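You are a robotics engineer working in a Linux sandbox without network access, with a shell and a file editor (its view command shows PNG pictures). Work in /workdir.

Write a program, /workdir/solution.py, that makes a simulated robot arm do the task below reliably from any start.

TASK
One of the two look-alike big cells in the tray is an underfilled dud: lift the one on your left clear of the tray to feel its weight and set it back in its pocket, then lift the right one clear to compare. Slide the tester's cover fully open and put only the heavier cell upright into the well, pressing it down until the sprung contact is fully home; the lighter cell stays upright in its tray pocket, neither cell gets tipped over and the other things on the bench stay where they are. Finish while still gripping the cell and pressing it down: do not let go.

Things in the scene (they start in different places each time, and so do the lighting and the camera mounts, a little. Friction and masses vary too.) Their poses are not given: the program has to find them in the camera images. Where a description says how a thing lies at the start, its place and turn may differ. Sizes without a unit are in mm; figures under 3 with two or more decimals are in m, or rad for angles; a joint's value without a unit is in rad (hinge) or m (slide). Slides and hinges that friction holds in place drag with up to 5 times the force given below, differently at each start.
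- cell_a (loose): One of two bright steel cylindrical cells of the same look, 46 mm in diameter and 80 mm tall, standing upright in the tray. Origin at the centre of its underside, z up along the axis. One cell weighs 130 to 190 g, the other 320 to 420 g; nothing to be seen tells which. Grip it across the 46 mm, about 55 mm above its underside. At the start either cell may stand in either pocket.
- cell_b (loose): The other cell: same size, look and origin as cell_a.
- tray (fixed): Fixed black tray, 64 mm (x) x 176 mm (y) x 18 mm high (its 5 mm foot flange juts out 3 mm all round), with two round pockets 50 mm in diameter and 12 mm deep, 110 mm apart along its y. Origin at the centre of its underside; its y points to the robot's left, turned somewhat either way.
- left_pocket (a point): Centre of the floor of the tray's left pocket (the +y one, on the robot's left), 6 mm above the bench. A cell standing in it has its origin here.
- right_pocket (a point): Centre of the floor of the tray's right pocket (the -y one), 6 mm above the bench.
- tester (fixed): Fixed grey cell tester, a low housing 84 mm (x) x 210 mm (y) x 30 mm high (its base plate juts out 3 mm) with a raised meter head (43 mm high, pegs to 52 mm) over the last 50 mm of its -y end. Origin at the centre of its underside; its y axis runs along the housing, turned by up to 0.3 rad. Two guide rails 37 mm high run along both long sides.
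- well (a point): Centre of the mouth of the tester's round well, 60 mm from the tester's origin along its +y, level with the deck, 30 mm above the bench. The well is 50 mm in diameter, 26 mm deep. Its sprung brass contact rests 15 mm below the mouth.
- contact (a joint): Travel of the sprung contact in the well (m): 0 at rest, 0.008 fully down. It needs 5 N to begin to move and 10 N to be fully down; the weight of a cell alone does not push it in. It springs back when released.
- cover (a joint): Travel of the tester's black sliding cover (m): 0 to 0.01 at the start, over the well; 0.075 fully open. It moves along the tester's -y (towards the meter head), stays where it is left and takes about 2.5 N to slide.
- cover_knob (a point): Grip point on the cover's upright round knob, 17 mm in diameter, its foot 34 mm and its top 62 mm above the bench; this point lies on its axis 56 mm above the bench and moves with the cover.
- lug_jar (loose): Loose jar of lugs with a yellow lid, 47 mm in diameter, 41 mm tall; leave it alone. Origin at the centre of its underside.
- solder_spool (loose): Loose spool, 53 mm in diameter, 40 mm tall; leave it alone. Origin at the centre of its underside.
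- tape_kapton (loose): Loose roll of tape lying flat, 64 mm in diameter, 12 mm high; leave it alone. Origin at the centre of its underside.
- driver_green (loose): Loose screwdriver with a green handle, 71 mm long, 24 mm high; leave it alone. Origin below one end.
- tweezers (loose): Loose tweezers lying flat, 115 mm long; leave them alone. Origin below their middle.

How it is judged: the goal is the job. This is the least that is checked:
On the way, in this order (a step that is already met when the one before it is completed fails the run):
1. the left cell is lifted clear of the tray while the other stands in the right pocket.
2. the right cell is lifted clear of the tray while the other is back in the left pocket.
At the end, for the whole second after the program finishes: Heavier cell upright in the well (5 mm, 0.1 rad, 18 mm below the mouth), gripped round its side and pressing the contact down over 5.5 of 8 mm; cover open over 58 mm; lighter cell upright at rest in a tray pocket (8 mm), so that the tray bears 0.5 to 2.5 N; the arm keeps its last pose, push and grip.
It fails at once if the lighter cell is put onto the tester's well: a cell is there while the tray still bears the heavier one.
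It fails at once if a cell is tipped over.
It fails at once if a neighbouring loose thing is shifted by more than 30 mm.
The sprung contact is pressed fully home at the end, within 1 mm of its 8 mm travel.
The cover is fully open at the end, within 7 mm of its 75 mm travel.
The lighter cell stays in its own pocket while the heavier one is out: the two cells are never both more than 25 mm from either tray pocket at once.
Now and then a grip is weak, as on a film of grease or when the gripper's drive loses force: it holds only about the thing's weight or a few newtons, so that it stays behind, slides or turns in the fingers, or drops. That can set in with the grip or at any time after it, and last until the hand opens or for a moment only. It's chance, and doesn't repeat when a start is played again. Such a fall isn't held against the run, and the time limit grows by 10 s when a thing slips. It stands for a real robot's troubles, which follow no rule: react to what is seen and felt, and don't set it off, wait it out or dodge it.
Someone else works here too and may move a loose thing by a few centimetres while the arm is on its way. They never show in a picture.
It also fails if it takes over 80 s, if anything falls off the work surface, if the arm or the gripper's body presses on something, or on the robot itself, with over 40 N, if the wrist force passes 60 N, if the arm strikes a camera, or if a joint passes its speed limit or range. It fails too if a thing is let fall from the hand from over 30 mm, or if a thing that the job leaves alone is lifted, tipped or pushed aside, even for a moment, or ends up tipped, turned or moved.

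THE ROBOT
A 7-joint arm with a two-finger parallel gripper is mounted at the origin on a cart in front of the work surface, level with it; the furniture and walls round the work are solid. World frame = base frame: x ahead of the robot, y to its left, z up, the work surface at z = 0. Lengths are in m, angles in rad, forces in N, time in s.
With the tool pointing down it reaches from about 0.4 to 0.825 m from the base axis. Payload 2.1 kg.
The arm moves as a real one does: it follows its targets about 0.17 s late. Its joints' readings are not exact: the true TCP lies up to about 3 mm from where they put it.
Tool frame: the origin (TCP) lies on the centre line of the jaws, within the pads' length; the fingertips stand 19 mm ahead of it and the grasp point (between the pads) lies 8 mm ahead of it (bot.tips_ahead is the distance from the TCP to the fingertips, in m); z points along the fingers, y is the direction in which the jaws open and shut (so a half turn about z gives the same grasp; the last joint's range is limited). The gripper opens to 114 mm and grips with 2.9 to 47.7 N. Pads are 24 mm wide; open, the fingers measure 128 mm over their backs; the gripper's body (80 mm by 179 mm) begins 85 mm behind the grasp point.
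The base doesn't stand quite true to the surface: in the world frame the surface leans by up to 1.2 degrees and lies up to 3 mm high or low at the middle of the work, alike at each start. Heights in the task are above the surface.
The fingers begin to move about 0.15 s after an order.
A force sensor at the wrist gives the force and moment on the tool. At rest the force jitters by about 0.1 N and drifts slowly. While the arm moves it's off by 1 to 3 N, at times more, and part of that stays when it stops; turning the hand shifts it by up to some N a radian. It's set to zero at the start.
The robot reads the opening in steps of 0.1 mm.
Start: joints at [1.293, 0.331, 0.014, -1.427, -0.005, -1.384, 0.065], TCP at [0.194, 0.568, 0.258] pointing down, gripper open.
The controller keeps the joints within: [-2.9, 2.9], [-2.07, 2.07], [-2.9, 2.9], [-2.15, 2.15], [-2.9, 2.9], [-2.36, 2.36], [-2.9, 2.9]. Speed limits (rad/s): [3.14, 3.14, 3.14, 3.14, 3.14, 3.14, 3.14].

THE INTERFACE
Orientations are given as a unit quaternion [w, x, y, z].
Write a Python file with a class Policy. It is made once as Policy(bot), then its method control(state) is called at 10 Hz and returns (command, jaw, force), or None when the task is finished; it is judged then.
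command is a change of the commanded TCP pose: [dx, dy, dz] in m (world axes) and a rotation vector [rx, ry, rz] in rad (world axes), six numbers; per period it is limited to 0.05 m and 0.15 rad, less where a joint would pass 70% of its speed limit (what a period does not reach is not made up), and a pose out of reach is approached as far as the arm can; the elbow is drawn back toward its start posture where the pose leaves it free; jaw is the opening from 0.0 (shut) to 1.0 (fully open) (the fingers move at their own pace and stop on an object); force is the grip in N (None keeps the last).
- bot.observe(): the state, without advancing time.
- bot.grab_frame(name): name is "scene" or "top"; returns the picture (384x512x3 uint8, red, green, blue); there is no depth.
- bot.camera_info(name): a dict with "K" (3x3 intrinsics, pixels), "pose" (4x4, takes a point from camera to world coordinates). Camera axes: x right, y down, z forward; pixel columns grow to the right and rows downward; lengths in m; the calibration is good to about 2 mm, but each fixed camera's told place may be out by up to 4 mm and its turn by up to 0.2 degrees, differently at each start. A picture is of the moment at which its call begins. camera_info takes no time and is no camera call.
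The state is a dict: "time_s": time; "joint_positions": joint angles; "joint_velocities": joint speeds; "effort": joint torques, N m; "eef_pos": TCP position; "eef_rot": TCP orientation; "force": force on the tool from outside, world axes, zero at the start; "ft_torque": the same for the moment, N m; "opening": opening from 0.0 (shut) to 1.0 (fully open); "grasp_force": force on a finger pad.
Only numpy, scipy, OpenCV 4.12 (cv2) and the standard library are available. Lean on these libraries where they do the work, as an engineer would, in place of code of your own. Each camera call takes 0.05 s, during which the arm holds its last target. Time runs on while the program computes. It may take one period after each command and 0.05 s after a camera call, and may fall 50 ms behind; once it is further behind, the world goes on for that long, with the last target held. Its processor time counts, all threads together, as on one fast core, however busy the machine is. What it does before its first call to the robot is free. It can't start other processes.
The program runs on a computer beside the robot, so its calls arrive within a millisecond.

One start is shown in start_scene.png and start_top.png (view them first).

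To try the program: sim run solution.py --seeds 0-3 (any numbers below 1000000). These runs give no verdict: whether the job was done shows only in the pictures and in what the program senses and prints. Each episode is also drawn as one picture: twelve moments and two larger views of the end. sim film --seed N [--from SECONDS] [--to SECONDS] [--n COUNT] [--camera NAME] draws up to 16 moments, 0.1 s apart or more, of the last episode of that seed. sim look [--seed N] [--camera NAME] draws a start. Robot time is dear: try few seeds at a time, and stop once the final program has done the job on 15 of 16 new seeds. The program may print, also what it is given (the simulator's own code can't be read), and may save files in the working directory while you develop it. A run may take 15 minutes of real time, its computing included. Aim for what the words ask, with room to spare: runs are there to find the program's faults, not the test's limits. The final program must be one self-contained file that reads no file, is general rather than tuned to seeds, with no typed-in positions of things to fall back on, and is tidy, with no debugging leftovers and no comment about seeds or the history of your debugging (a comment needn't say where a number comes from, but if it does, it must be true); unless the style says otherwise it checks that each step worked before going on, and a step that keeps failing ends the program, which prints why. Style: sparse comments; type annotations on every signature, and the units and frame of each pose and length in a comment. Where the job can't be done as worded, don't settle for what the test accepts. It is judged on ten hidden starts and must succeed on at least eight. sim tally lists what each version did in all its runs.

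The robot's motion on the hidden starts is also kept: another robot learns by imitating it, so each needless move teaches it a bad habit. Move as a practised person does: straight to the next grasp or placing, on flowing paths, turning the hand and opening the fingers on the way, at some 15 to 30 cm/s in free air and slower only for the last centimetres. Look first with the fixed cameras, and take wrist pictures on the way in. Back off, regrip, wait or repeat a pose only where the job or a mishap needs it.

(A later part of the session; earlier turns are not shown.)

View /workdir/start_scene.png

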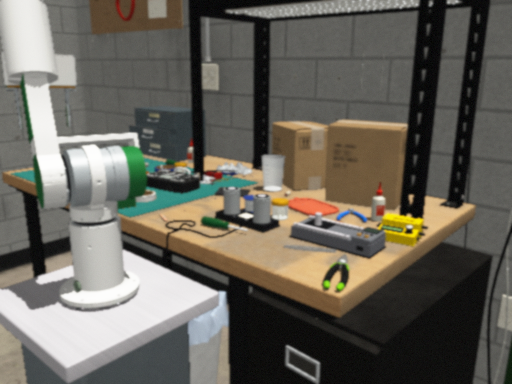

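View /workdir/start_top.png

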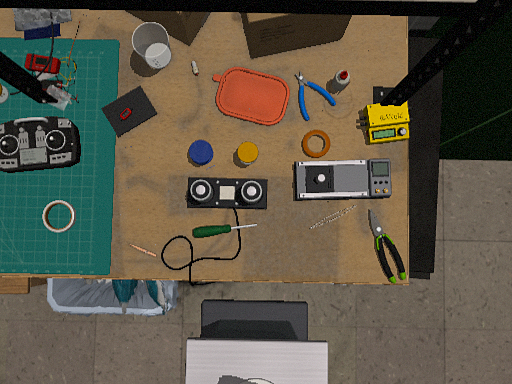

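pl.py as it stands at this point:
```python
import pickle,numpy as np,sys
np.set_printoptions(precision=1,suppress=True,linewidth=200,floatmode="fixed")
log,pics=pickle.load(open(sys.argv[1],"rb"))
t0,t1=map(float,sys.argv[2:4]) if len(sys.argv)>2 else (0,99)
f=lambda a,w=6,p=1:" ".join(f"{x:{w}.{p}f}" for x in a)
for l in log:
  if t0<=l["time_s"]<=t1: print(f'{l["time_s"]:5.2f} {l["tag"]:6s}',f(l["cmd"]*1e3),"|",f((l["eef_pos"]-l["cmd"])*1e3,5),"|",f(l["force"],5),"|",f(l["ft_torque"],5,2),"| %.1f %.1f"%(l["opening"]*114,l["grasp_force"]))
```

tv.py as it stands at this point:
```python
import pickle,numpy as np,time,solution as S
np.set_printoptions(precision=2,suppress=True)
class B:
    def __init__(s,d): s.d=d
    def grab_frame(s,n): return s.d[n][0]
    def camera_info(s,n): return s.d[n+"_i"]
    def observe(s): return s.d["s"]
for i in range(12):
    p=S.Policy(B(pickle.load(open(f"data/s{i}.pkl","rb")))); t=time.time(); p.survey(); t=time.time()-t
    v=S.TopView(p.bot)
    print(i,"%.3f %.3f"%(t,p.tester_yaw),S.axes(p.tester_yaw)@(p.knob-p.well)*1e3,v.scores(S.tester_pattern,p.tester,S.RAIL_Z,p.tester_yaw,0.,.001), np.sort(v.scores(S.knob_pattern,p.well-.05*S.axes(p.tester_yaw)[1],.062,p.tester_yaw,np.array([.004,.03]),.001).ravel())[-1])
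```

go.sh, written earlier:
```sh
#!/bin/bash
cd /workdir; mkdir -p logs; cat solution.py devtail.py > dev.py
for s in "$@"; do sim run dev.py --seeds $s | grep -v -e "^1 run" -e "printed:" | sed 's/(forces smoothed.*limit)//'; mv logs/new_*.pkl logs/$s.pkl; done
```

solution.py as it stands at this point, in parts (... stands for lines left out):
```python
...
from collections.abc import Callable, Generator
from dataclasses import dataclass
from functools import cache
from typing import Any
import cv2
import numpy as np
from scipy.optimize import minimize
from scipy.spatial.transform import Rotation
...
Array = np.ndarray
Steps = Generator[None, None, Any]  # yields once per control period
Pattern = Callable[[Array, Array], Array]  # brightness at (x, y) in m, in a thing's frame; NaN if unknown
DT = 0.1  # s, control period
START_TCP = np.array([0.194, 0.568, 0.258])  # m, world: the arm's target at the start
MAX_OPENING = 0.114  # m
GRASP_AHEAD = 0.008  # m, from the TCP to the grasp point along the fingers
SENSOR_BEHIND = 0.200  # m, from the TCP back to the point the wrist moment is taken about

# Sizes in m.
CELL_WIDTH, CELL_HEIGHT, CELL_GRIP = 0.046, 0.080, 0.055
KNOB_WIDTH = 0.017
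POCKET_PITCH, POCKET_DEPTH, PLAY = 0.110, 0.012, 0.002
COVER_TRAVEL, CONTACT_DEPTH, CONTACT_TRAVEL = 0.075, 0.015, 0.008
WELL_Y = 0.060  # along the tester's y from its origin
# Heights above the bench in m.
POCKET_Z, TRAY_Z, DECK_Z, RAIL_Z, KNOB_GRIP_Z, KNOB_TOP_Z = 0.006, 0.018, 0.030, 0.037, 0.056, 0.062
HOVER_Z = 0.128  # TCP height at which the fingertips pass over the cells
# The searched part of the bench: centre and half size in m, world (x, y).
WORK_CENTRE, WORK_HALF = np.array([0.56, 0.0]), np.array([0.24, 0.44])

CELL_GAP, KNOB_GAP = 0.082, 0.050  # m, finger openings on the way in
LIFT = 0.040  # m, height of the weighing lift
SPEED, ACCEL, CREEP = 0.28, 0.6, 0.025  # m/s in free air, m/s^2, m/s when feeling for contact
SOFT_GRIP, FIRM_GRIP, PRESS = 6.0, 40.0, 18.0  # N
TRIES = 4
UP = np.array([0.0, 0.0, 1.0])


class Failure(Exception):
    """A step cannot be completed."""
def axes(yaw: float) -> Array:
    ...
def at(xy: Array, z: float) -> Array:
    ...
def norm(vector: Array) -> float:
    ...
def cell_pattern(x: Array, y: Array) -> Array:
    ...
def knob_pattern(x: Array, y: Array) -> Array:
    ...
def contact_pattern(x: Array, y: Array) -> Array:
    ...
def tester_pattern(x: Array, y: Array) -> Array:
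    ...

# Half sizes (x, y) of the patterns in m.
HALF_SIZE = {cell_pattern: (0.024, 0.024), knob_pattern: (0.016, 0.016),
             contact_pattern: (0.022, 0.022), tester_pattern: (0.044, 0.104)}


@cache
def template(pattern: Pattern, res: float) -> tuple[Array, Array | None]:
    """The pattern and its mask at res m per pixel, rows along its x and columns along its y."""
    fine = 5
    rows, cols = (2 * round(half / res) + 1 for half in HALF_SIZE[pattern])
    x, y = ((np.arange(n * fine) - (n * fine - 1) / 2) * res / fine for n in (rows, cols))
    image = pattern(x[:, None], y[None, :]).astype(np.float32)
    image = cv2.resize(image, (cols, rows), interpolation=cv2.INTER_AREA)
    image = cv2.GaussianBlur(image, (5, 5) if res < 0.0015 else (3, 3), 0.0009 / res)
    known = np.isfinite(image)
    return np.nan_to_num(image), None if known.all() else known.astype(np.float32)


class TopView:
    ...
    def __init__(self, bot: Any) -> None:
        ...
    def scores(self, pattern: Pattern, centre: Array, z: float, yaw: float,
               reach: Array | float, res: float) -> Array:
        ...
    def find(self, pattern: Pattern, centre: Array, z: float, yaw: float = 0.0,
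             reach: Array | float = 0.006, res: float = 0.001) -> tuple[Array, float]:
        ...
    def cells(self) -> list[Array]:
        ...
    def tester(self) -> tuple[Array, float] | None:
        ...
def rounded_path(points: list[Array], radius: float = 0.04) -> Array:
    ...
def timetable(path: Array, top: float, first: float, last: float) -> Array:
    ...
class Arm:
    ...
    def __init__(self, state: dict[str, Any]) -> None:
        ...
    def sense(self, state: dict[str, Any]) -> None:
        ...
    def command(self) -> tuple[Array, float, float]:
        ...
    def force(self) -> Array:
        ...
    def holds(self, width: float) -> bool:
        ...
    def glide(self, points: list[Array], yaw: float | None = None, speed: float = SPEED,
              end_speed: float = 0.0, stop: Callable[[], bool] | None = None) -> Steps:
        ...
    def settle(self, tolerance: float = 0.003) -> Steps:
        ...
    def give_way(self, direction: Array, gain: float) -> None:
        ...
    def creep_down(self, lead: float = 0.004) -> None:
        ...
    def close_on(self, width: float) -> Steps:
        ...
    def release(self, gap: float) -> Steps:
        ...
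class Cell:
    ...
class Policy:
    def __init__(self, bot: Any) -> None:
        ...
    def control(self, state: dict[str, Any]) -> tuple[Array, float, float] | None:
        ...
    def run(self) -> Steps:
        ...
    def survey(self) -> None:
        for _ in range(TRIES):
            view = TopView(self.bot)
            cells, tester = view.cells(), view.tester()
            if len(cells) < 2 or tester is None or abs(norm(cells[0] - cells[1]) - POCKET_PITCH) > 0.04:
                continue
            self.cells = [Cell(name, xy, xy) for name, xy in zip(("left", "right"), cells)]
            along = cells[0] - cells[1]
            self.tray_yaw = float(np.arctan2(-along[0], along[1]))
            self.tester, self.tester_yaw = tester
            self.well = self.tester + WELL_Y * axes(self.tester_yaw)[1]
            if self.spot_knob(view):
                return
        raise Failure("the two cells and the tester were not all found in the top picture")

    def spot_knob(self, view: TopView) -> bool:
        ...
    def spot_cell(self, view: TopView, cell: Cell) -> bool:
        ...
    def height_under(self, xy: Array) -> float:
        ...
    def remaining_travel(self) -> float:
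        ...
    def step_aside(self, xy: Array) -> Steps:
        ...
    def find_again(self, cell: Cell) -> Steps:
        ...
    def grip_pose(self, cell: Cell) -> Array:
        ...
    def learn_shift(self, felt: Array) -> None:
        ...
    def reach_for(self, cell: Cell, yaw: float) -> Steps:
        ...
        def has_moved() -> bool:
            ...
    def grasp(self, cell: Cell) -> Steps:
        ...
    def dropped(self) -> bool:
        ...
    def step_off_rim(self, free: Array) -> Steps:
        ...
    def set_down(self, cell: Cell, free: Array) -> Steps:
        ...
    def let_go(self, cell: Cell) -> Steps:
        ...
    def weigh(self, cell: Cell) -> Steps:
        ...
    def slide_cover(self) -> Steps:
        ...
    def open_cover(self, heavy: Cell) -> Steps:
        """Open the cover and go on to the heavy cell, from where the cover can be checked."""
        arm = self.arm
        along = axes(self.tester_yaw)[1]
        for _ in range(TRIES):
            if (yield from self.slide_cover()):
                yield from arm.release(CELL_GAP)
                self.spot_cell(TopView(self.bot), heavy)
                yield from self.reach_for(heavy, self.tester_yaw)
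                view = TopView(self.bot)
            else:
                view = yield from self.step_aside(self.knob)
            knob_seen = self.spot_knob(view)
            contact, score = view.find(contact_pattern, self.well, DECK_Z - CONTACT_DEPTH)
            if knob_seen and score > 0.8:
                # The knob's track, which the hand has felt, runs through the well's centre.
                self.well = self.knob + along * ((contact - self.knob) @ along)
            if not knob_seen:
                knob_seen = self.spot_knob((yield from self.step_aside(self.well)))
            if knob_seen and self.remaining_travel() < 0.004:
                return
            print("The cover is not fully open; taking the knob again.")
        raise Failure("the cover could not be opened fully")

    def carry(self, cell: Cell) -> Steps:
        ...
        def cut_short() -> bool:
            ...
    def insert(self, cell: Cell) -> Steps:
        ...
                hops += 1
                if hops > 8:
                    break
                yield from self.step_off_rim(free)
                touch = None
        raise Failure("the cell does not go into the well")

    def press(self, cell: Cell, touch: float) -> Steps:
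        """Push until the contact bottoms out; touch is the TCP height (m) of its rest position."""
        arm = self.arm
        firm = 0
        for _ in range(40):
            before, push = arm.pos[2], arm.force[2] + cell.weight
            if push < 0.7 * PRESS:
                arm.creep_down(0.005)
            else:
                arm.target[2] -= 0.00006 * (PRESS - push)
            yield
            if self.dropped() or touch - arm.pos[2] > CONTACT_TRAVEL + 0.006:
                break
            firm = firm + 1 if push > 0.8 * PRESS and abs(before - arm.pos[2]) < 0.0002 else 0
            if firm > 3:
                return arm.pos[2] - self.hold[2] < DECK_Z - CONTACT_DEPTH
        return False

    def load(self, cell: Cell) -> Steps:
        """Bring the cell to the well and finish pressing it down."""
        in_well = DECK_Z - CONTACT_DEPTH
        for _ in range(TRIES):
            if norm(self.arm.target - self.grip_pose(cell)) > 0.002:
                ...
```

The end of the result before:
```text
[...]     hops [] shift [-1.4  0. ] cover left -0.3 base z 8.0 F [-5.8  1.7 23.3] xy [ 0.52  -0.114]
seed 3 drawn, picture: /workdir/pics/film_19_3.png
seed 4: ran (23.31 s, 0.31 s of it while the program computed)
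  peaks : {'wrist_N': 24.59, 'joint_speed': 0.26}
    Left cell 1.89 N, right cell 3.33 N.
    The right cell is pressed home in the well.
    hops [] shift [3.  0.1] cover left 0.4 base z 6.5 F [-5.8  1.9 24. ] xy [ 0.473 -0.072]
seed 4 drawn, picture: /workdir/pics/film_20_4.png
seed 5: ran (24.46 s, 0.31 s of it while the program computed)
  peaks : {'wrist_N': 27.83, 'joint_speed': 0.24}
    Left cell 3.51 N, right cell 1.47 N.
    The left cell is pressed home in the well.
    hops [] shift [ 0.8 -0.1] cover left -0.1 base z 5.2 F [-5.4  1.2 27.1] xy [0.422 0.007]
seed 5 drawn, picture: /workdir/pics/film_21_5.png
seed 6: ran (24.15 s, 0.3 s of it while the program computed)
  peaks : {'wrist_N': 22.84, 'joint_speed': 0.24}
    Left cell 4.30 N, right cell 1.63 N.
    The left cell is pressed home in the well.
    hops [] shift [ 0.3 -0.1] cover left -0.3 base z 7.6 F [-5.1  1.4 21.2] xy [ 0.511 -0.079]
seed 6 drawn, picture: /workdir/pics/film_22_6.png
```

```bash
cd /workdir; cat > scan.py <<'E'
import pickle,sys,numpy as np
for s in sys.argv[1:]:
    log,pics=pickle.load(open(f"logs/{s}.pkl","rb")); o=[]
    for a,b in zip(log,log[1:]):
        if "set_down" in a["stack"] and "set_down" not in b["stack"]: o.append("seat h=%.1f F=%.1f"%((a["eef_pos"][2]-a["hold"][2])*1e3-6,max(a["force"][2],b["force"][2])))
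    for k in("weigh","slide_cover","carry","insert"):
        L=[l for l in log if k in l["stack"] and not {"close_on","release","reach_for"}&set(l["stack"]) and l["opening"]<.42]
        if L:o.append("%s pad>=%.0f lat<=%.1f"%(k[:5],min(l["grasp_force"] for l in L),max(np.linalg.norm((l["force"]-l["tare"][:3])[:2]) for l in L)))
    c=np.array([l["cells"] for l in log if l["cells"]]); print(s,*o,"moved %.1f"%(abs(c-c[0]).max()*1e3),sep=" | ")
E
python3 scan.py 1 2 3 4 5 6; python3 pl.py logs/5.pkl 17 25
```

View /workdir/pics/film_21_5.png

```text
1 | seat h=-0.0 F=1.3 | seat h=-0.0 F=4.4 | weigh pad>=40 lat<=5.9 | slide pad>=40 lat<=15.8 | carry pad>=40 lat<=4.4 | inser pad>=40 lat<=5.7 | moved 0.7
2 | seat h=-0.0 F=6.3 | seat h=-0.0 F=2.2 | weigh pad>=40 lat<=2.3 | slide pad>=40 lat<=18.0 | carry pad>=40 lat<=4.9 | inser pad>=40 lat<=5.9 | moved 1.3
3 | seat h=0.1 F=3.9 | seat h=-0.0 F=6.7 | weigh pad>=40 lat<=3.8 | slide pad>=40 lat<=11.7 | carry pad>=40 lat<=6.0 | inser pad>=40 lat<=6.0 | moved 1.1
4 | seat h=-0.0 F=2.8 | seat h=0.0 F=6.0 | weigh pad>=40 lat<=5.6 | slide pad>=40 lat<=13.5 | carry pad>=40 lat<=3.4 | inser pad>=40 lat<=6.2 | moved 1.3
5 | seat h=0.1 F=0.6 | seat h=2.0 F=9.8 | weigh pad>=4 lat<=5.3 | slide pad>=40 lat<=18.0 | carry pad>=40 lat<=5.7 | inser pad>=40 lat<=5.8 | moved 0.5
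6 | seat h=2.2 F=4.9 | seat h=0.0 F=3.7 | weigh pad>=27 lat<=2.3 | slide pad>=40 lat<=11.2 | carry pad>=40 lat<=4.3 | inser pad>=40 lat<=5.3 | moved 1.0
17.06 reach_/glide   526.6  241.8  122.4 |  -9.7 -26.6   6.3 |   0.7  -0.3   0.8 | -0.04  0.04  0.01 | 82.0 0.0
17.16 reach_/glide   530.0  251.4  112.1 |  -7.2 -19.0  13.2 |   1.4  -0.6   0.8 | -0.01 -0.03 -0.00 | 82.0 0.0
17.26 reach_/glide   531.6  256.0   96.6 |  -4.6 -11.5  20.3 |   0.6  -0.4   1.6 | -0.02  0.02  0.01 | 82.0 0.0
17.36 reach_/glide   531.8  256.5   81.3 |  -2.2  -4.7  22.8 |  -0.8  -0.6   0.8 | -0.03  0.05  0.01 | 82.0 0.0
17.46 reach_/glide   531.8  256.5   72.1 |   1.2  -0.6  19.1 |  -0.1  -0.1   0.3 | -0.02 -0.01 -0.01 | 82.0 0.0
17.56 reach_/glide   531.8  256.5   69.0 |   0.9  -0.3  10.3 |  -0.6  -0.9   0.4 | -0.05  0.02  0.01 | 82.0 0.0
17.71 close_/settle  531.8  256.5   69.0 |   0.9  -1.0   1.9 |  -0.1  -0.8  -0.6 | -0.05  0.02  0.01 | 82.0 0.0
17.81 grasp/close_   531.8  256.5   69.0 |   0.5  -0.2   0.5 |  -0.3  -0.6  -0.2 | -0.05  0.02  0.01 | 82.0 0.0
17.91 grasp/close_   531.8  256.5   69.0 |   0.3  -0.1   0.1 |  -0.1  -0.8  -0.0 | -0.06  0.02  0.01 | 79.1 0.0
18.01 grasp/close_   531.8  256.5   69.0 |   0.1  -0.0  -0.1 |  -0.0  -0.6   0.0 | -0.03  0.01  0.01 | 67.3 0.0
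18.11 grasp/close_   531.8  256.5   69.0 |  -0.1  -0.0  -0.2 |   0.1  -0.7  -0.1 | -0.05  0.01  0.01 | 53.9 0.0
18.21 grasp/close_   531.8  256.5   69.0 |   0.0   0.0  -0.3 |  -0.2  -0.7   0.5 | -0.07 -0.03  0.01 | 46.1 6.0
18.31 grasp/close_   531.8  256.5   69.0 |   0.1   0.0  -0.3 |  -0.1  -0.5   0.8 | -0.04 -0.08  0.02 | 45.7 39.9
18.41 carry/glide    531.8  256.5   72.0 |  -0.0  -0.0  -3.3 |   0.3  -0.5   0.5 | -0.01 -0.18 -0.01 | 45.7 39.9
18.51 carry/glide    531.8  256.5   81.0 |  -0.1  -0.1 -12.3 |   3.3   0.2  -3.4 |  0.25 -0.87  0.01 | 45.7 39.9
18.61 carry/glide    531.8  256.5   96.1 |  -0.1  -0.2 -22.9 |   5.2   1.4  -4.8 |  0.43 -1.32  0.03 | 45.7 40.0
18.71 carry/glide    531.8  256.5  117.2 |  -4.3  -2.0 -32.4 |   0.4   0.1  -4.5 |  0.02  0.02 -0.00 | 45.7 39.9
18.81 carry/glide    531.8  256.5  139.4 |  -6.7  -3.2 -38.8 |   0.1  -0.5  -3.7 | -0.07  0.01  0.02 | 45.7 39.9
18.91 carry/glide    530.5  253.6  156.1 |  -2.6   1.2 -34.6 |  -0.3   0.4  -2.6 |  0.01 -0.07  0.00 | 45.7 39.9
19.01 carry/glide    527.1  245.8  168.3 |  -0.3   7.8 -28.3 |  -0.1   0.4  -3.2 | -0.00 -0.06  0.01 | 45.7 39.9
19.11 carry/glide    521.8  233.7  175.0 |   2.4  16.2 -19.9 |   0.4  -0.1  -3.6 |  0.01 -0.04  0.01 | 45.7 39.9
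19.21 carry/glide    514.4  216.9  176.7 |   8.1  25.7  -8.9 |   0.8   0.3  -2.9 |  0.09 -0.12 -0.01 | 45.7 39.9
19.31 carry/glide    505.0  195.5  176.7 |  12.6  31.4  -2.5 |   0.6  -0.1  -2.9 |  0.03 -0.02  0.01 | 45.7 39.9
19.41 carry/glide    495.3  173.5  176.7 |  13.9  33.1  -0.8 |  -0.3  -0.3  -2.5 | -0.02 -0.01  0.01 | 45.7 39.9
19.51 carry/glide    485.7  151.5  176.7 |  14.7  33.5  -0.1 |  -0.3  -0.3  -4.2 | -0.03  0.00  0.01 | 45.7 39.9
19.61 carry/glide    476.0  129.5  176.7 |  15.3  32.6   0.2 |   0.2   0.6  -3.5 | -0.04  0.01  0.02 | 45.7 39.9
19.71 carry/glide    466.3  107.5  176.7 |  15.4  32.1   0.4 |  -0.3   0.7  -3.8 | -0.05  0.03  0.02 | 45.7 39.9
19.81 carry/glide    456.6   85.5  176.7 |  15.3  32.3   0.4 |   0.6   0.1  -3.7 | -0.03 -0.00  0.01 | 45.7 39.9
19.91 carry/glide    447.0   63.5  176.7 |  15.3  32.3   0.5 |   1.0  -0.3  -3.7 | -0.02  0.01  0.01 | 45.7 39.9
20.01 carry/glide    437.9   42.8  176.7 |  14.7  31.2   0.6 |  -0.0  -1.3  -3.0 | -0.06  0.00  0.01 | 45.7 39.9
20.11 carry/glide    430.9   27.0  173.9 |  12.2  26.1   3.2 |  -0.9  -1.4  -2.1 | -0.09  0.01  0.01 | 45.7 39.9
20.21 carry/glide    426.0   15.9  166.2 |   8.8  19.2   9.1 |  -0.1  -1.0  -3.0 | -0.08  0.05 -0.00 | 45.7 39.9
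20.31 carry/glide    423.0    9.1  152.9 |   4.7  11.0  16.7 |  -0.5  -0.1  -2.9 | -0.06  0.03 -0.00 | 45.7 39.9
20.41 carry/glide    422.2    7.2  135.3 |   1.9   3.4  24.4 |  -0.1  -0.8  -3.0 | -0.10  0.06  0.02 | 45.7 39.9
20.51 carry/glide    422.2    7.2  117.8 |   0.7   0.5  27.6 |   0.5  -0.5  -3.1 | -0.07  0.03  0.01 | 45.7 39.9
20.61 carry/glide    422.2    7.2  106.3 |  -0.1   0.7  22.8 |   0.2  -0.1  -3.7 | -0.10  0.03  0.01 | 45.7 39.9
20.71 carry/glide    422.2    7.2  100.7 |  -0.0   2.3  14.8 |  -0.5  -1.4  -4.6 | -0.02  0.04  0.02 | 45.7 39.9
20.81 load/insert    422.2    7.2  100.7 |   0.9   1.6   5.9 |  -0.4  -0.4  -4.3 | -0.01 -0.05 -0.01 | 45.7 39.9
20.91 load/insert    422.2    7.2  100.7 |   0.4  -0.1   2.0 |  -0.2  -0.9  -3.1 | -0.05  0.03  0.01 | 45.7 39.9
21.01 load/insert    422.2    7.2   98.3 |   0.4  -0.5   3.0 |  -0.0  -0.6  -2.9 | -0.04  0.02  0.00 | 45.7 39.9
21.11 load/insert    422.2    7.2   96.7 |   0.3  -0.5   2.7 |   0.1  -0.4  -2.8 | -0.05 -0.00  0.01 | 45.7 39.9
21.21 load/insert    422.2    7.2   94.9 |   0.1  -0.6   2.5 |   0.1  -0.8  -2.9 | -0.07  0.01  0.02 | 45.7 39.9
21.31 load/insert    422.2    7.2   93.0 |  -0.0  -0.6   2.6 |   0.4  -0.4  -2.8 | -0.05  0.02  0.01 | 45.7 39.9
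21.41 load/insert    422.2    7.2   91.1 |  -0.1  -0.5   2.6 |   0.2  -0.3  -2.7 | -0.04  0.03  0.01 | 45.7 39.9
21.51 load/insert    422.2    7.2   89.1 |  -0.2  -0.5   2.5 |  -0.2  -0.5  -3.3 | -0.03  0.01  0.03 | 45.7 39.9
21.61 load/insert    422.2    7.2   87.2 |  -0.2  -0.5   2.6 |  -0.4  -0.7  -2.9 | -0.05  0.03  0.01 | 45.7 39.9
21.71 load/insert    422.2    7.2   85.2 |  -0.2  -0.4   2.5 |  -0.2  -0.5  -3.3 | -0.04  0.02  0.00 | 45.7 39.9
21.81 load/insert    422.2    7.2   83.3 |  -0.2  -0.4   2.6 |   0.2  -0.2  -3.1 | -0.04  0.01  0.01 | 45.7 39.9
21.91 load/insert    422.2    7.2   81.3 |  -0.2  -0.4   2.6 |  -0.1  -0.4  -3.1 | -0.02  0.02 -0.00 | 45.7 39.9
22.01 load/insert    422.2    7.2   77.9 |  -0.2  -0.4   3.9 |  -0.1  -0.8  -3.0 | -0.04  0.02  0.01 | 45.7 39.9
22.11 load/insert    422.2    7.2   75.8 |  -0.2  -0.2   3.3 |   0.1  -0.1  -3.3 | -0.04  0.03 -0.01 | 45.7 39.9
22.21 load/insert    422.2    7.2   73.2 |  -0.2  -0.1   3.5 |   0.4  -0.4  -3.1 | -0.03  0.02  0.01 | 45.7 39.9
22.31 load/insert    422.2    7.2   70.6 |  -0.2  -0.1   4.5 |  -0.2  -0.1   2.4 |  0.01  0.06  0.00 | 45.7 39.9
22.41 load/insert    422.2    7.2   69.2 |  -0.1  -0.1   3.8 |  -0.1  -0.3   4.1 | -0.02  0.04  0.01 | 45.7 39.9
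22.51 load/insert    422.2    7.2   66.9 |  -0.1  -0.1   3.9 |  -1.0  -0.7   5.2 |  0.00  0.16 -0.01 | 45.7 39.9
22.61 insert/press   422.2    7.2   65.8 |  -0.1  -0.1   2.9 |  -1.0  -0.1   6.4 |  0.01  0.22 -0.01 | 45.7 39.9
22.71 insert/press   422.2    7.2   63.7 |  -0.1  -0.1   4.4 |  -2.8  -0.0  16.9 |  0.03  0.67 -0.00 | 45.7 39.9
22.81 insert/press   422.2    7.2   63.9 |  -0.0  -0.0   4.1 |  -4.9   0.6  26.1 |  0.17  1.22 -0.00 | 45.7 39.9
22.91 insert/press   422.2    7.2   64.6 |  -0.0  -0.0   3.4 |  -5.7   0.6  27.5 |  0.18  1.40  0.00 | 45.7 39.9
23.01 insert/press   422.2    7.2   65.3 |  -0.0  -0.0   2.6 |  -5.6   0.6  27.3 |  0.18  1.38  0.02 | 45.7 39.9
23.11 insert/press   422.2    7.2   66.1 |  -0.0  -0.0   1.9 |  -5.5   0.5  27.1 |  0.17  1.37 -0.01 | 45.7 39.9
```

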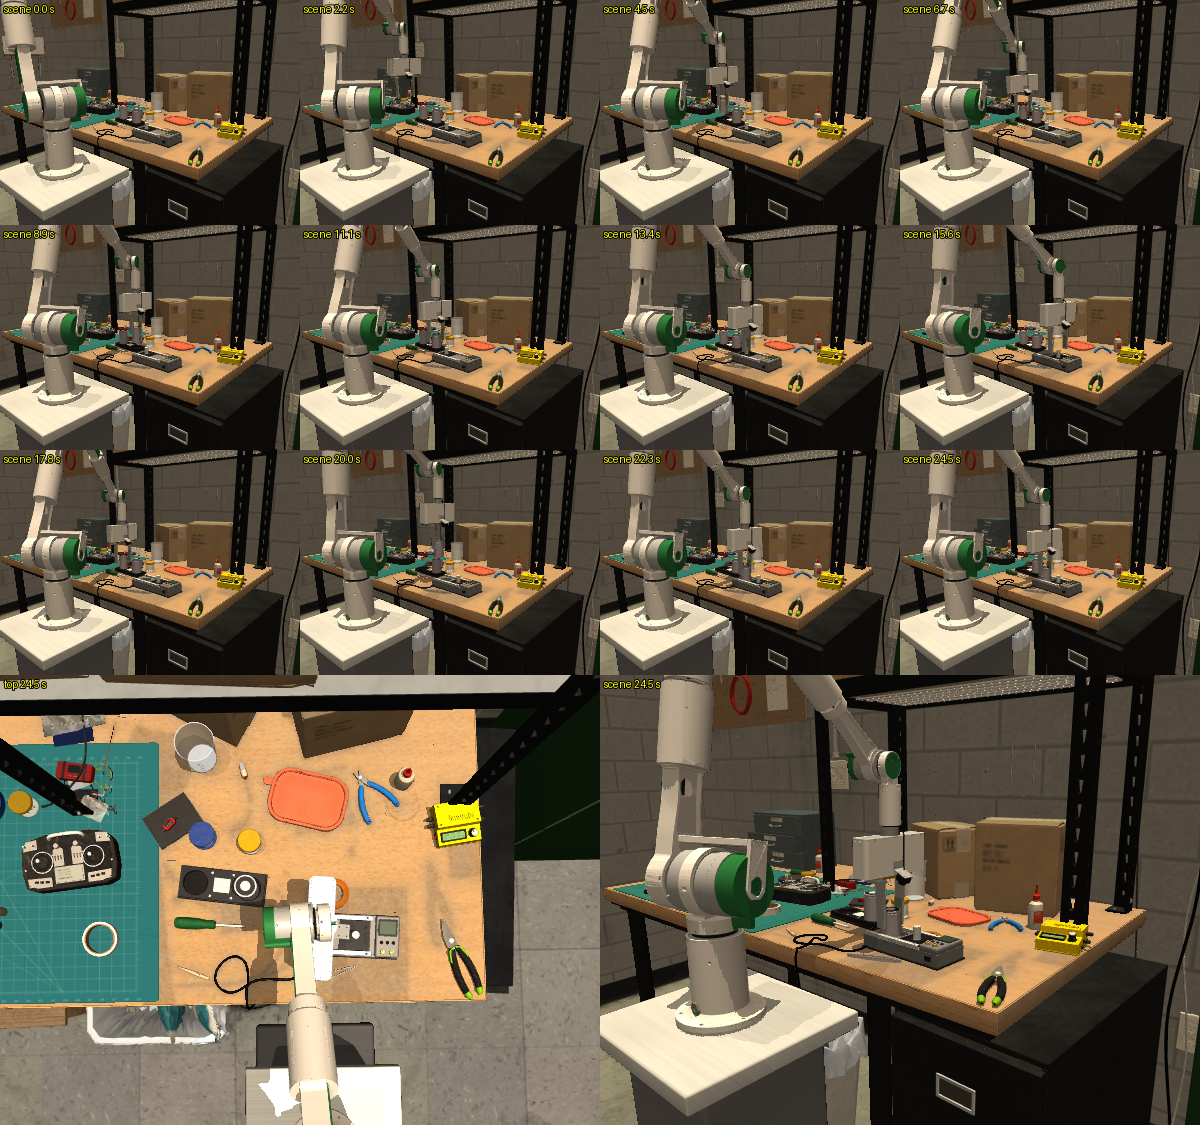

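```bash
cd /workdir; python3 pl.py logs/5.pkl 7 11.5; echo; python3 pl.py logs/6.pkl 2.5 7
```

```text
 7.06 reach_/glide   523.2  179.2   68.7 |   3.8  36.0  -1.4 |  -0.3   0.0   0.8 | -0.03  0.00 -0.00 | 82.0 0.0
 7.16 reach_/glide   521.0  162.4   68.9 |   3.8  29.6  -1.0 |  -1.3  -0.4   0.4 | -0.03  0.02  0.01 | 82.0 0.0
 7.26 reach_/glide   519.7  152.4   69.0 |   3.1  18.3  -0.7 |   0.2  -2.1   0.5 | -0.11  0.01  0.00 | 82.0 0.0
 7.36 reach_/glide   519.3  149.0   69.0 |   0.1   8.6  -0.6 |  -0.0  -0.5   0.4 | -0.05  0.01 -0.01 | 82.0 0.0
 7.46 close_/settle  519.3  149.0   69.0 |  -0.5   2.3  -0.5 |   0.0  -1.1   0.1 | -0.05  0.03 -0.00 | 82.0 0.0
 7.56 grasp/close_   519.3  149.0   69.0 |  -0.6   0.4  -0.5 |  -0.1  -0.3   0.2 | -0.02  0.04 -0.01 | 82.0 0.0
 7.66 grasp/close_   519.3  149.0   69.0 |   0.1  -0.1  -0.5 |  -0.2  -0.3  -0.1 | -0.03  0.03  0.01 | 79.1 0.0
 7.76 grasp/close_   519.3  149.0   69.0 |   1.4  -0.1  -0.4 |   0.4  -0.2  -0.2 | -0.02 -0.03  0.00 | 67.3 0.0
 7.86 grasp/close_   519.3  149.0   69.0 |   0.9  -0.0  -0.4 |  -0.2  -0.5  -0.2 | -0.04  0.01  0.01 | 53.9 0.0
 7.96 grasp/close_   519.3  149.0   69.0 |   0.0  -0.1  -0.4 |  -0.5  -0.5   0.2 | -0.04  0.02 -0.01 | 46.1 6.0
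 8.06 grasp/close_   519.3  149.0   69.0 |   0.0  -0.1  -0.4 |  -0.3  -0.4   0.2 | -0.07  0.01  0.02 | 45.7 39.9
 8.16 weigh/glide    518.9  149.1   71.6 |   0.9  -0.0  -2.9 |   0.1  -0.5  -0.8 | -0.07 -0.06 -0.01 | 46.0 7.5
 8.26 weigh/glide    518.2  149.1   79.4 |   0.5  -0.2  -9.2 |   0.6   0.1  -0.7 | -0.03 -0.10 -0.00 | 46.0 4.4
 8.36 weigh/glide    517.9  149.1   88.8 |  -0.2  -1.1 -14.4 |   2.8  -0.7  -2.6 | -0.13 -0.65  0.01 | 45.5 40.0
 8.46 weigh/glide    517.8  149.1   98.1 |  -1.3  -1.2 -15.6 |   1.0   0.1  -1.7 |  0.00 -0.05 -0.01 | 45.5 40.0
 8.56 weigh/glide    517.8  149.1  105.9 |  -4.6  -1.0 -15.0 |   0.2   0.4  -2.5 | -0.04  0.03  0.00 | 45.5 40.0
 8.66 weigh/glide    517.8  149.1  108.6 |  -0.6   0.2  -8.8 |   0.2  -0.2  -1.4 | -0.03  0.02 -0.02 | 45.5 40.0
 8.76 weigh/settle   517.8  149.1  108.6 |  -0.2  -0.1  -3.4 |   0.2  -0.6  -1.2 | -0.05  0.03 -0.01 | 45.5 40.0
 8.86 weigh/settle   517.8  149.1  108.6 |  -0.3  -0.0  -1.5 |  -0.2  -0.5  -1.6 | -0.04  0.03  0.01 | 45.5 40.0
 8.96 run/weigh      517.8  149.1  108.6 |  -0.4  -0.1  -1.0 |  -0.2  -0.5  -1.6 | -0.04  0.01  0.01 | 45.5 40.0
 9.06 run/weigh      517.8  149.1  108.6 |  -0.4  -0.1  -0.8 |  -0.2  -0.5  -1.7 | -0.04  0.02  0.01 | 45.5 40.0
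 9.16 run/weigh      517.8  149.1  108.6 |  -0.3  -0.1  -0.7 |  -0.2  -0.3  -1.6 | -0.02  0.01  0.01 | 45.5 40.0
 9.26 run/weigh      517.8  149.1  108.6 |  -0.3  -0.1  -0.6 |  -0.0  -0.6  -1.6 | -0.04  0.00  0.02 | 45.5 40.0
 9.36 set_do/glide   517.8  149.1  105.7 |  -0.2  -0.1   2.3 |   0.1  -0.4  -1.6 | -0.03  0.03  0.01 | 45.5 40.0
 9.46 set_do/glide   517.8  149.1   97.4 |   0.5   0.2  10.5 |  -0.3  -0.2  -1.6 | -0.04  0.03  0.01 | 45.5 40.0
 9.56 set_do/glide   517.8  149.1   87.9 |   3.0   1.0  16.2 |   0.8  -0.4  -1.2 | -0.01 -0.06 -0.01 | 45.5 40.0
 9.66 set_do/glide   517.8  149.1   82.6 |   1.7   0.5  12.5 |  -0.1  -1.0  -1.2 | -0.02  0.02  0.01 | 45.5 40.0
 9.76 weigh/set_do   517.8  149.1   82.6 |   0.7   0.1   4.9 |   0.3  -0.6  -1.5 | -0.05  0.01 -0.01 | 45.5 40.0
 9.86 weigh/set_do   517.8  149.1   82.6 |   0.3  -0.0   1.5 |   0.0  -0.4  -1.6 | -0.04  0.02  0.01 | 45.5 40.0
 9.96 weigh/set_do   517.8  149.1   80.1 |   0.3  -0.1   2.7 |  -0.1  -0.3  -1.6 | -0.04  0.01  0.01 | 45.5 40.0
10.06 weigh/set_do   517.8  149.1   78.8 |   0.1  -0.1   2.3 |   0.1  -0.7  -1.5 | -0.04  0.02  0.01 | 45.5 40.0
10.16 weigh/set_do   517.8  149.1   77.1 |   0.3  -0.2   2.4 |   0.3  -0.6  -1.6 | -0.07 -0.07  0.02 | 45.5 40.0
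10.26 weigh/set_do   517.8  149.1   75.5 |   0.2  -0.4   2.2 |   0.3  -1.1  -1.7 | -0.10 -0.08  0.01 | 45.5 40.0
10.36 weigh/set_do   517.8  149.1   71.7 |   0.1  -0.4   4.2 |   0.3  -0.8  -1.3 | -0.11 -0.09  0.01 | 45.5 40.0
10.46 weigh/set_do   517.8  149.1   69.9 |   0.2  -0.4   3.3 |   0.4  -0.5  -1.5 | -0.17 -0.13  0.00 | 45.5 40.0
10.56 weigh/set_do   517.8  149.1   67.6 |   0.1  -0.5   3.2 |   0.5  -1.1  -1.3 | -0.18 -0.18  0.01 | 45.5 40.0
10.66 weigh/set_do   517.8  149.1   67.6 |   0.1  -0.5   3.0 |  -0.5  -0.8   8.5 | -0.09 -0.05  0.01 | 45.5 40.0
10.76 weigh/releas   517.9  148.6   70.6 |   0.0   0.0  -0.0 |  -0.5  -0.7   9.8 | -0.09 -0.02  0.00 | 45.5 40.0
10.86 weigh/releas   517.9  148.6   70.6 |  -0.4   0.4  -1.1 |  -0.2  -0.1  -1.1 | -0.02  0.03  0.01 | 48.5 0.0
10.96 weigh/releas   517.9  148.6   70.6 |  -0.4   0.6  -1.4 |  -0.1  -0.4  -0.1 | -0.04  0.02 -0.00 | 60.2 0.0
11.06 open_c/slide_  517.9  148.6   73.7 |  -0.8   0.3  -4.4 |   0.2  -0.5   0.0 | -0.04  0.03  0.01 | 73.6 0.0
11.16 open_c/slide_  517.9  148.6   83.0 |  -2.1  -0.4 -13.2 |   0.4  -0.3  -0.4 | -0.04  0.01  0.03 | 80.9 0.0
11.26 open_c/slide_  517.4  147.9   98.4 |  -2.9  -0.4 -22.7 |  -0.6   0.1  -0.8 | -0.04  0.03  0.01 | 81.9 0.0
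11.36 open_c/slide_  514.4  143.3  112.9 |   1.2   4.1 -24.2 |   0.3  -0.1  -0.4 | -0.02 -0.03  0.01 | 82.0 0.0
11.46 open_c/slide_  508.6  134.3  121.7 |   6.0  11.2 -18.5 |  -0.4  -0.5   0.5 | -0.02 -0.00 -0.00 | 82.0 0.0

 2.50 reach_/glide   497.0  199.5  113.9 | -14.0  14.6  17.7 |   0.2  -1.2   1.0 | -0.03 -0.00  0.00 | 82.0 0.0
 2.60 reach_/glide   500.1  195.6   97.0 |  -7.0   7.7  24.9 |  -0.4  -0.8   1.3 | -0.07  0.03 -0.01 | 82.0 0.0
 2.70 reach_/glide   500.5  195.2   81.4 |  -1.4   2.7  26.2 |  -0.4   0.3   0.1 | -0.05  0.01  0.00 | 82.0 0.0
 2.80 reach_/glide   500.5  195.2   72.1 |   0.4   0.2  20.0 |  -0.7  -0.8   0.0 | -0.04  0.02 -0.01 | 82.0 0.0
 2.90 reach_/glide   500.5  195.2   69.0 |   0.4  -0.3  10.9 |  -1.0  -0.2  -0.7 | -0.03  0.02  0.00 | 82.0 0.0
 3.00 close_/settle  500.5  195.2   69.0 |   0.0  -0.1   3.9 |  -0.6  -0.2  -0.3 | -0.03  0.02 -0.00 | 82.0 0.0
 3.10 grasp/close_   500.5  195.2   69.0 |  -0.1   0.3   1.2 |  -0.5   0.2   0.1 | -0.02  0.03 -0.01 | 82.0 0.0
 3.20 grasp/close_   500.5  195.2   69.0 |  -0.0   0.2   0.3 |  -0.4   0.1   0.4 | -0.01  0.01 -0.01 | 79.1 0.0
 3.30 grasp/close_   500.5  195.2   69.0 |  -0.1   0.1  -0.3 |  -0.4  -0.2   0.2 | -0.03  0.02 -0.01 | 67.3 0.0
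 3.40 grasp/close_   500.5  195.2   69.0 |  -0.3  -0.0  -0.8 |  -0.5  -0.1   0.3 | -0.03  0.02 -0.02 | 53.9 0.0
 3.50 grasp/close_   500.5  195.2   69.0 |   0.1  -0.1  -1.1 |  -0.2  -0.1   1.1 |  0.01 -0.11  0.00 | 46.1 6.0
 3.60 grasp/close_   500.5  195.2   69.0 |   0.1  -0.1  -1.1 |  -0.7  -0.2   3.5 | -0.05  0.01  0.00 | 45.7 39.9
 3.70 weigh/glide    500.6  195.2   71.6 |   0.2  -0.1  -3.8 |   0.3   0.1  -0.2 | -0.01 -0.24 -0.01 | 45.8 27.2
 3.80 weigh/glide    500.6  195.2   79.2 |  -1.5  -0.4 -10.6 |  -0.7   0.1  -2.6 | -0.03 -0.02  0.00 | 45.8 26.6
 3.90 weigh/glide    500.6  195.1   88.4 |  -2.0  -1.2 -15.8 |   1.9   0.4  -5.3 |  0.08 -0.62  0.01 | 45.5 40.0
 4.00 weigh/glide    500.6  195.1   97.7 |  -2.3  -1.1 -16.7 |   1.1   0.5  -3.9 |  0.06 -0.27 -0.00 | 45.5 40.0
 4.10 weigh/glide    500.6  195.1  105.3 |  -5.0  -1.8 -15.3 |  -0.9  -0.5  -4.0 | -0.00  0.05 -0.01 | 45.5 40.0
 4.20 weigh/glide    500.6  195.1  107.9 |  -2.5  -1.0  -9.1 |  -0.2   0.1  -3.5 | -0.03  0.02 -0.01 | 45.5 40.0
 4.30 weigh/settle   500.6  195.1  107.9 |   0.2   0.2  -3.3 |  -0.3   0.4  -3.0 | -0.01 -0.03 -0.02 | 45.5 40.0
 4.40 weigh/settle   500.6  195.1  107.9 |  -0.5  -0.1  -1.6 |  -0.5   0.2  -4.0 | -0.01  0.02  0.00 | 45.5 40.0
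 4.50 run/weigh      500.6  195.1  107.9 |  -0.4  -0.2  -1.1 |  -0.5  -0.3  -4.1 | -0.02  0.02 -0.01 | 45.5 40.0
 4.60 run/weigh      500.6  195.1  107.9 |  -0.4  -0.1  -0.8 |  -0.6  -0.5  -3.9 | -0.04  0.01 -0.01 | 45.5 40.0
 4.70 run/weigh      500.6  195.1  107.9 |  -0.2  -0.1  -0.6 |  -0.6  -0.2  -4.0 | -0.03  0.03 -0.03 | 45.5 40.0
 4.80 run/weigh      500.6  195.1  107.9 |  -0.0  -0.0  -0.4 |  -0.5  -0.3  -4.0 | -0.02  0.04 -0.02 | 45.5 40.0
 4.90 set_do/glide   500.6  195.1  105.0 |   0.2   0.1   2.6 |  -0.6  -0.0  -4.1 | -0.02  0.02 -0.01 | 45.5 40.0
 5.00 set_do/glide   500.6  195.1   96.7 |   0.7   0.4  10.7 |  -0.7  -0.1  -3.6 | -0.03  0.06 -0.02 | 45.5 40.0
 5.10 set_do/glide   500.6  195.1   87.2 |   2.7   1.2  16.1 |   0.7  -0.4  -3.8 |  0.03 -0.08 -0.02 | 45.5 40.0
 5.20 set_do/glide   500.6  195.1   81.9 |   1.3   0.6  12.5 |  -1.0  -0.2  -4.3 | -0.04  0.03 -0.02 | 45.5 40.0
 5.30 weigh/set_do   500.6  195.1   81.9 |   0.1   0.0   4.8 |  -0.6   0.1  -4.8 | -0.04  0.04 -0.01 | 45.5 40.0
 5.40 weigh/set_do   500.6  195.1   81.9 |  -0.0   0.0   1.4 |  -0.6  -0.1  -3.9 | -0.02  0.04 -0.02 | 45.5 40.0
 5.50 weigh/set_do   500.6  195.1   79.4 |   0.3   0.3   2.7 |  -0.3   0.0  -3.2 | -0.02 -0.01 -0.01 | 45.5 40.0
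 5.60 weigh/set_do   500.6  195.1   78.1 |   0.1   0.1   2.3 |  -0.6  -0.3  -3.6 | -0.04 -0.00 -0.02 | 45.5 40.0
 5.70 weigh/set_do   500.6  195.1   76.4 |  -0.0   0.0   2.3 |  -0.6   0.2  -3.6 | -0.03 -0.00 -0.02 | 45.5 40.0
 5.80 weigh/set_do   500.6  195.1   74.7 |  -0.1  -0.0   2.3 |  -0.9  -0.1  -3.8 | -0.04  0.01 -0.03 | 45.5 40.0
 5.90 weigh/set_do   500.6  195.1   70.9 |  -0.1  -0.1   4.1 |  -0.4   0.1  -3.7 | -0.02  0.02 -0.00 | 45.5 40.0
 6.00 weigh/set_do   500.6  195.1   69.1 |  -0.2  -0.1   3.3 |  -0.6   0.2  -4.0 | -0.02  0.01  0.00 | 45.5 40.0
 6.10 weigh/set_do   500.6  195.1   66.9 |  -0.3  -0.1   3.2 |  -1.0   0.4  -0.7 |  0.02  0.06 -0.00 | 45.5 40.0
 6.20 weigh/releas   500.3  195.0   70.1 |   0.1   0.1  -0.1 |  -1.1   0.2   4.9 | -0.02  0.01 -0.00 | 45.5 40.0
 6.30 weigh/releas   500.3  195.0   70.1 |   0.1   0.2  -0.7 |  -0.6   0.0  -0.0 | -0.02  0.01 -0.00 | 48.5 0.0
 6.40 weigh/releas   500.3  195.0   70.1 |   0.8  -0.2  -1.2 |  -0.9  -0.1  -0.1 | -0.04  0.03 -0.02 | 60.2 0.0
 6.55 reach_/glide   500.1  192.3   70.1 |   0.5   2.5  -1.5 |  -0.9  -0.2   0.2 | -0.01  0.04 -0.02 | 79.0 0.0
 6.65 reach_/glide   499.5  184.1   70.0 |   0.4   8.9  -1.9 |  -1.0   0.0  -0.4 |  0.00  0.04 -0.00 | 81.6 0.0
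 6.75 reach_/glide   498.6  170.5   69.9 |  -0.0  18.3  -1.7 |  -0.4   0.8  -0.2 |  0.01  0.02 -0.01 | 82.0 0.0
 6.85 reach_/glide   497.2  151.3   69.7 |   0.6  27.6  -1.2 |  -0.6   0.8   0.6 |  0.02  0.03 -0.02 | 82.0 0.0
 6.95 reach_/glide   495.5  128.1   69.4 |   1.7  33.5  -0.6 |  -0.6   0.7   1.1 |  0.01  0.02  0.01 | 82.0 0.0
```

```bash
cd /workdir; cat > e2.py <<'E'
exec(open("ed.py").read())
rep("0.046, 0.080, 0.055","0.046, 0.080, 0.057")
rep("SOFT_GRIP, FIRM_GRIP, PRESS = 6.0, 40.0, 18.0  # N","SOFT_GRIP, FIRM_GRIP = 6.0, 40.0  # N\nPRESS = 15.0  # N, least push on the contact that counts as home")
rep('''res: float) -> tuple[Array, Array | None]:
    """The pattern and its mask at res m per pixel, rows along its x and columns along its y."""''','''res: float) -> tuple[Array, Array | None]:
    """The pattern at res m per pixel, rows along its x, and for fine searches its mask."""''')
rep("""    image = cv2.GaussianBlur(image, (5, 5) if res < 0.0015 else (3, 3), 0.0009 / res)
    known = np.isfinite(image)
    return np.nan_to_num(image), None if known.all() else known.astype(np.float32)
""","""    known = np.isfinite(image)
    image = cv2.GaussianBlur(np.where(known, image, np.nanmean(image)), (0, 0), 0.0009 / res)
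    return image, None if known.all() or res > 0.001 else cv2.erode(known.astype(np.float32), np.ones((3, 3)))
""")
repfn("press",'''
    def press(self, cell: Cell, touch: float) -> Steps:
        """Push until the contact bottoms out; touch is the TCP height (m) of its rest position."""
        arm = self.arm
        firm = 0
        for lead in np.linspace(0.004, 0.007, 40):
            before = arm.pos[2]
            if not firm:
                arm.creep_down(lead)
            yield
            if self.dropped() or touch - arm.pos[2] > CONTACT_TRAVEL + 0.006:
                break
            pushing = arm.force[2] + cell.weight > PRESS
            firm = firm + 1 if pushing and abs(before - arm.pos[2]) < 0.0003 else 0
            if firm > 3:
                return arm.pos[2] - self.hold[2] < DECK_Z - CONTACT_DEPTH
        return False
''')
rep("""                self.spot_cell(TopView(self.bot), heavy)
""","""                view = TopView(self.bot)
                for cell in self.cells:
                    if self.spot_cell(view, cell) and cell is not heavy and cell.base != POCKET_Z:
                        print(f"The {cell.name} cell is out of its pocket; putting it back.")
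                        yield from self.weigh(cell)
""")
open("solution.py","w").write(s)
E
python3 e2.py; python3 tv.py
cat >> devtail.py <<'E'
_Q=Policy
class Policy(_Q):
    def __init__(s,bot): super().__init__(bot); s.todo=list(FAULTS); s.on=None; s.n={}
    def control(s,st):
        a=s.arm; S=s.log[-1]["stack"] if s.log else []
        h=st["eef_pos"][2]-s.hold[2]
        held=abs(st["opening"]*.114-.046)<.002 and a.gap==0
        if s.on in("loose",) and abs(st["opening"]*.114-.0475)<.002 and h<.040 and s.stay: st=dict(st,opening=.046/.114)
        r=super().control(st)
        if r is None: return r
        f=s.todo[0] if s.todo and s.on is None else None
        go=None; s.stay=getattr(s,"stay",False)
        if f=="stay" and "weigh" in S and held: go="loose"; s.stay=True
        if f=="drop" and "weigh" in S and held and h>.030: go="loose"; s.stay=False
        if f=="rim" and "weigh" in S and held and h>.044: s.hold[:2]+=[.002,-.0035]; go="-"
        if f=="knob" and "slide_cover" in S and st["opening"]<.16 and "close_on" not in S: go="weak"
        if f=="cstay" and "load" in S and held: go="loose"; s.stay=True
        if f=="cdrop" and "carry" in S and norm(st["eef_pos"][:2]-s.well)<.085: go="loose"; s.stay=False
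        if f=="well" and "load" in S and "close_on" in S: s.well=s.well+[-.0025,.004]; go="-"
        if f=="well2" and "load" in S and "close_on" in S: s.well=s.well+[.001,-.0035]; go="-"
        if f=="press" and "insert" in S: go="weak"
        if go: print("FAULT",s.todo.pop(0),"%.1f"%st["time_s"]); s.on=None if go=="-" else go
        if a.gap>0: s.on=None
        if s.on=="weak": return r[0],r[1],2.9
        if s.on=="loose":
            if h>.040: s.stay=False
            s.n["k"]=s.n.get("k",0)+1
            if s.stay or s.n["k"]<5: return r[0],.0475/.114,r[2]
        else: s.n["k"]=0
        return r
E
sed -i 's|cat solution.py devtail.py > dev.py|(cat solution.py; echo "FAULTS=\\"$F\\".split()"; cat devtail.py) > dev.py|' go.sh
F="rim stay knob well press" ./go.sh 7;  F="drop cstay well2" ./go.sh 8; F="cdrop" ./go.sh 9
```

```text
0 0.224 0.283 [-0.54 -8.17] [[0.88]] 0.32701796
1 0.268 0.082 [-0.73 -2.81] [[0.83]] 0.32219967
2 0.261 0.283 [-0.86 -6.75] [[0.88]] 0.31162634
3 0.218 -0.125 [-0.35 -5.81] [[0.82]] 0.32126218
4 0.237 0.279 [-0.37 -8.63] [[0.81]] 0.31939468
5 0.203 -0.065 [-0.17 -5.18] [[0.79]] 0.30830616
6 0.214 -0.266 [-0.74 -1.76] [[0.82]] 0.31593505
7 0.207 0.299 [-0.42 -7.8 ] [[0.83]] 0.31674734
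8 0.193 -0.146 [-0.38 -4.99] [[0.8]] 0.32513952
9 0.214 -0.110 [-0.7  -6.58] [[0.81]] 0.32455447
10 0.273 -0.213 [-0.72 -7.58] [[0.86]] 0.31900117
11 0.185 0.105 [-0.45 -4.46] [[0.88]] 0.32442278
seed 7: ran (32.7 s, 0.25 s of it while the program computed)
  peaks : {'wrist_N': 27.94, 'joint_speed': 0.29}
    FAULT rim 3.4
    FAULT stay 3.5
    The left cell was not lifted and set back cleanly; trying again.
    Left cell 1.60 N, right cell 4.30 N.
    FAULT knob 16.6
    The cover is not fully open; taking the knob again.
    FAULT well 25.1
    FAULT press 27.4
    The grip on the right cell gave way; trying again.
    The right cell is pressed home in the well.
    hops [] shift [-2.4 -1. ] cover left -4.5 base z 6.7 F [-3.3  1.4 25.9] xy [ 0.425 -0.01 ]
seed 7 drawn, picture: /workdir/pics/film_23_7.png
seed 8: ran (26.67 s, 0.22 s of it while the program computed)
  peaks : {'wrist_N': 36.38, 'joint_speed': 0.33}
    FAULT drop 3.3
    The left cell was not lifted and set back cleanly; trying again.
    Left cell 3.98 N, right cell 1.34 N.
    FAULT cstay 21.6
    The grip on the left cell gave way; trying again.
    Looking for the left cell, which is not in the fingers.
    Stopped: the left cell is nowhere to be seen standing upright
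    hops [] shift [ 1.2 -0.1] cover left -0.2 base z 88.0 F [0.4 1.4 0.3] xy [0.423 0.48 ]
seed 8 drawn, picture: /workdir/pics/film_24_8.png
seed 9: ran (24.55 s, 0.2 s of it while the program computed)
  peaks : {'wrist_N': 14.04, 'joint_speed': 0.33}
    Left cell 3.29 N, right cell 1.77 N.
    FAULT cdrop 19.6
    The grip on the left cell gave way; trying again.
    Looking for the left cell, which is not in the fingers.
    Stopped: the left cell is nowhere to be seen standing upright
    hops [] shift [-6.3 -1.9] cover left -0.1 base z 89.7 F [-0.9  0.   0.3] xy [0.517 0.23 ]
seed 9 drawn, picture: /workdir/pics/film_25_9.png
```

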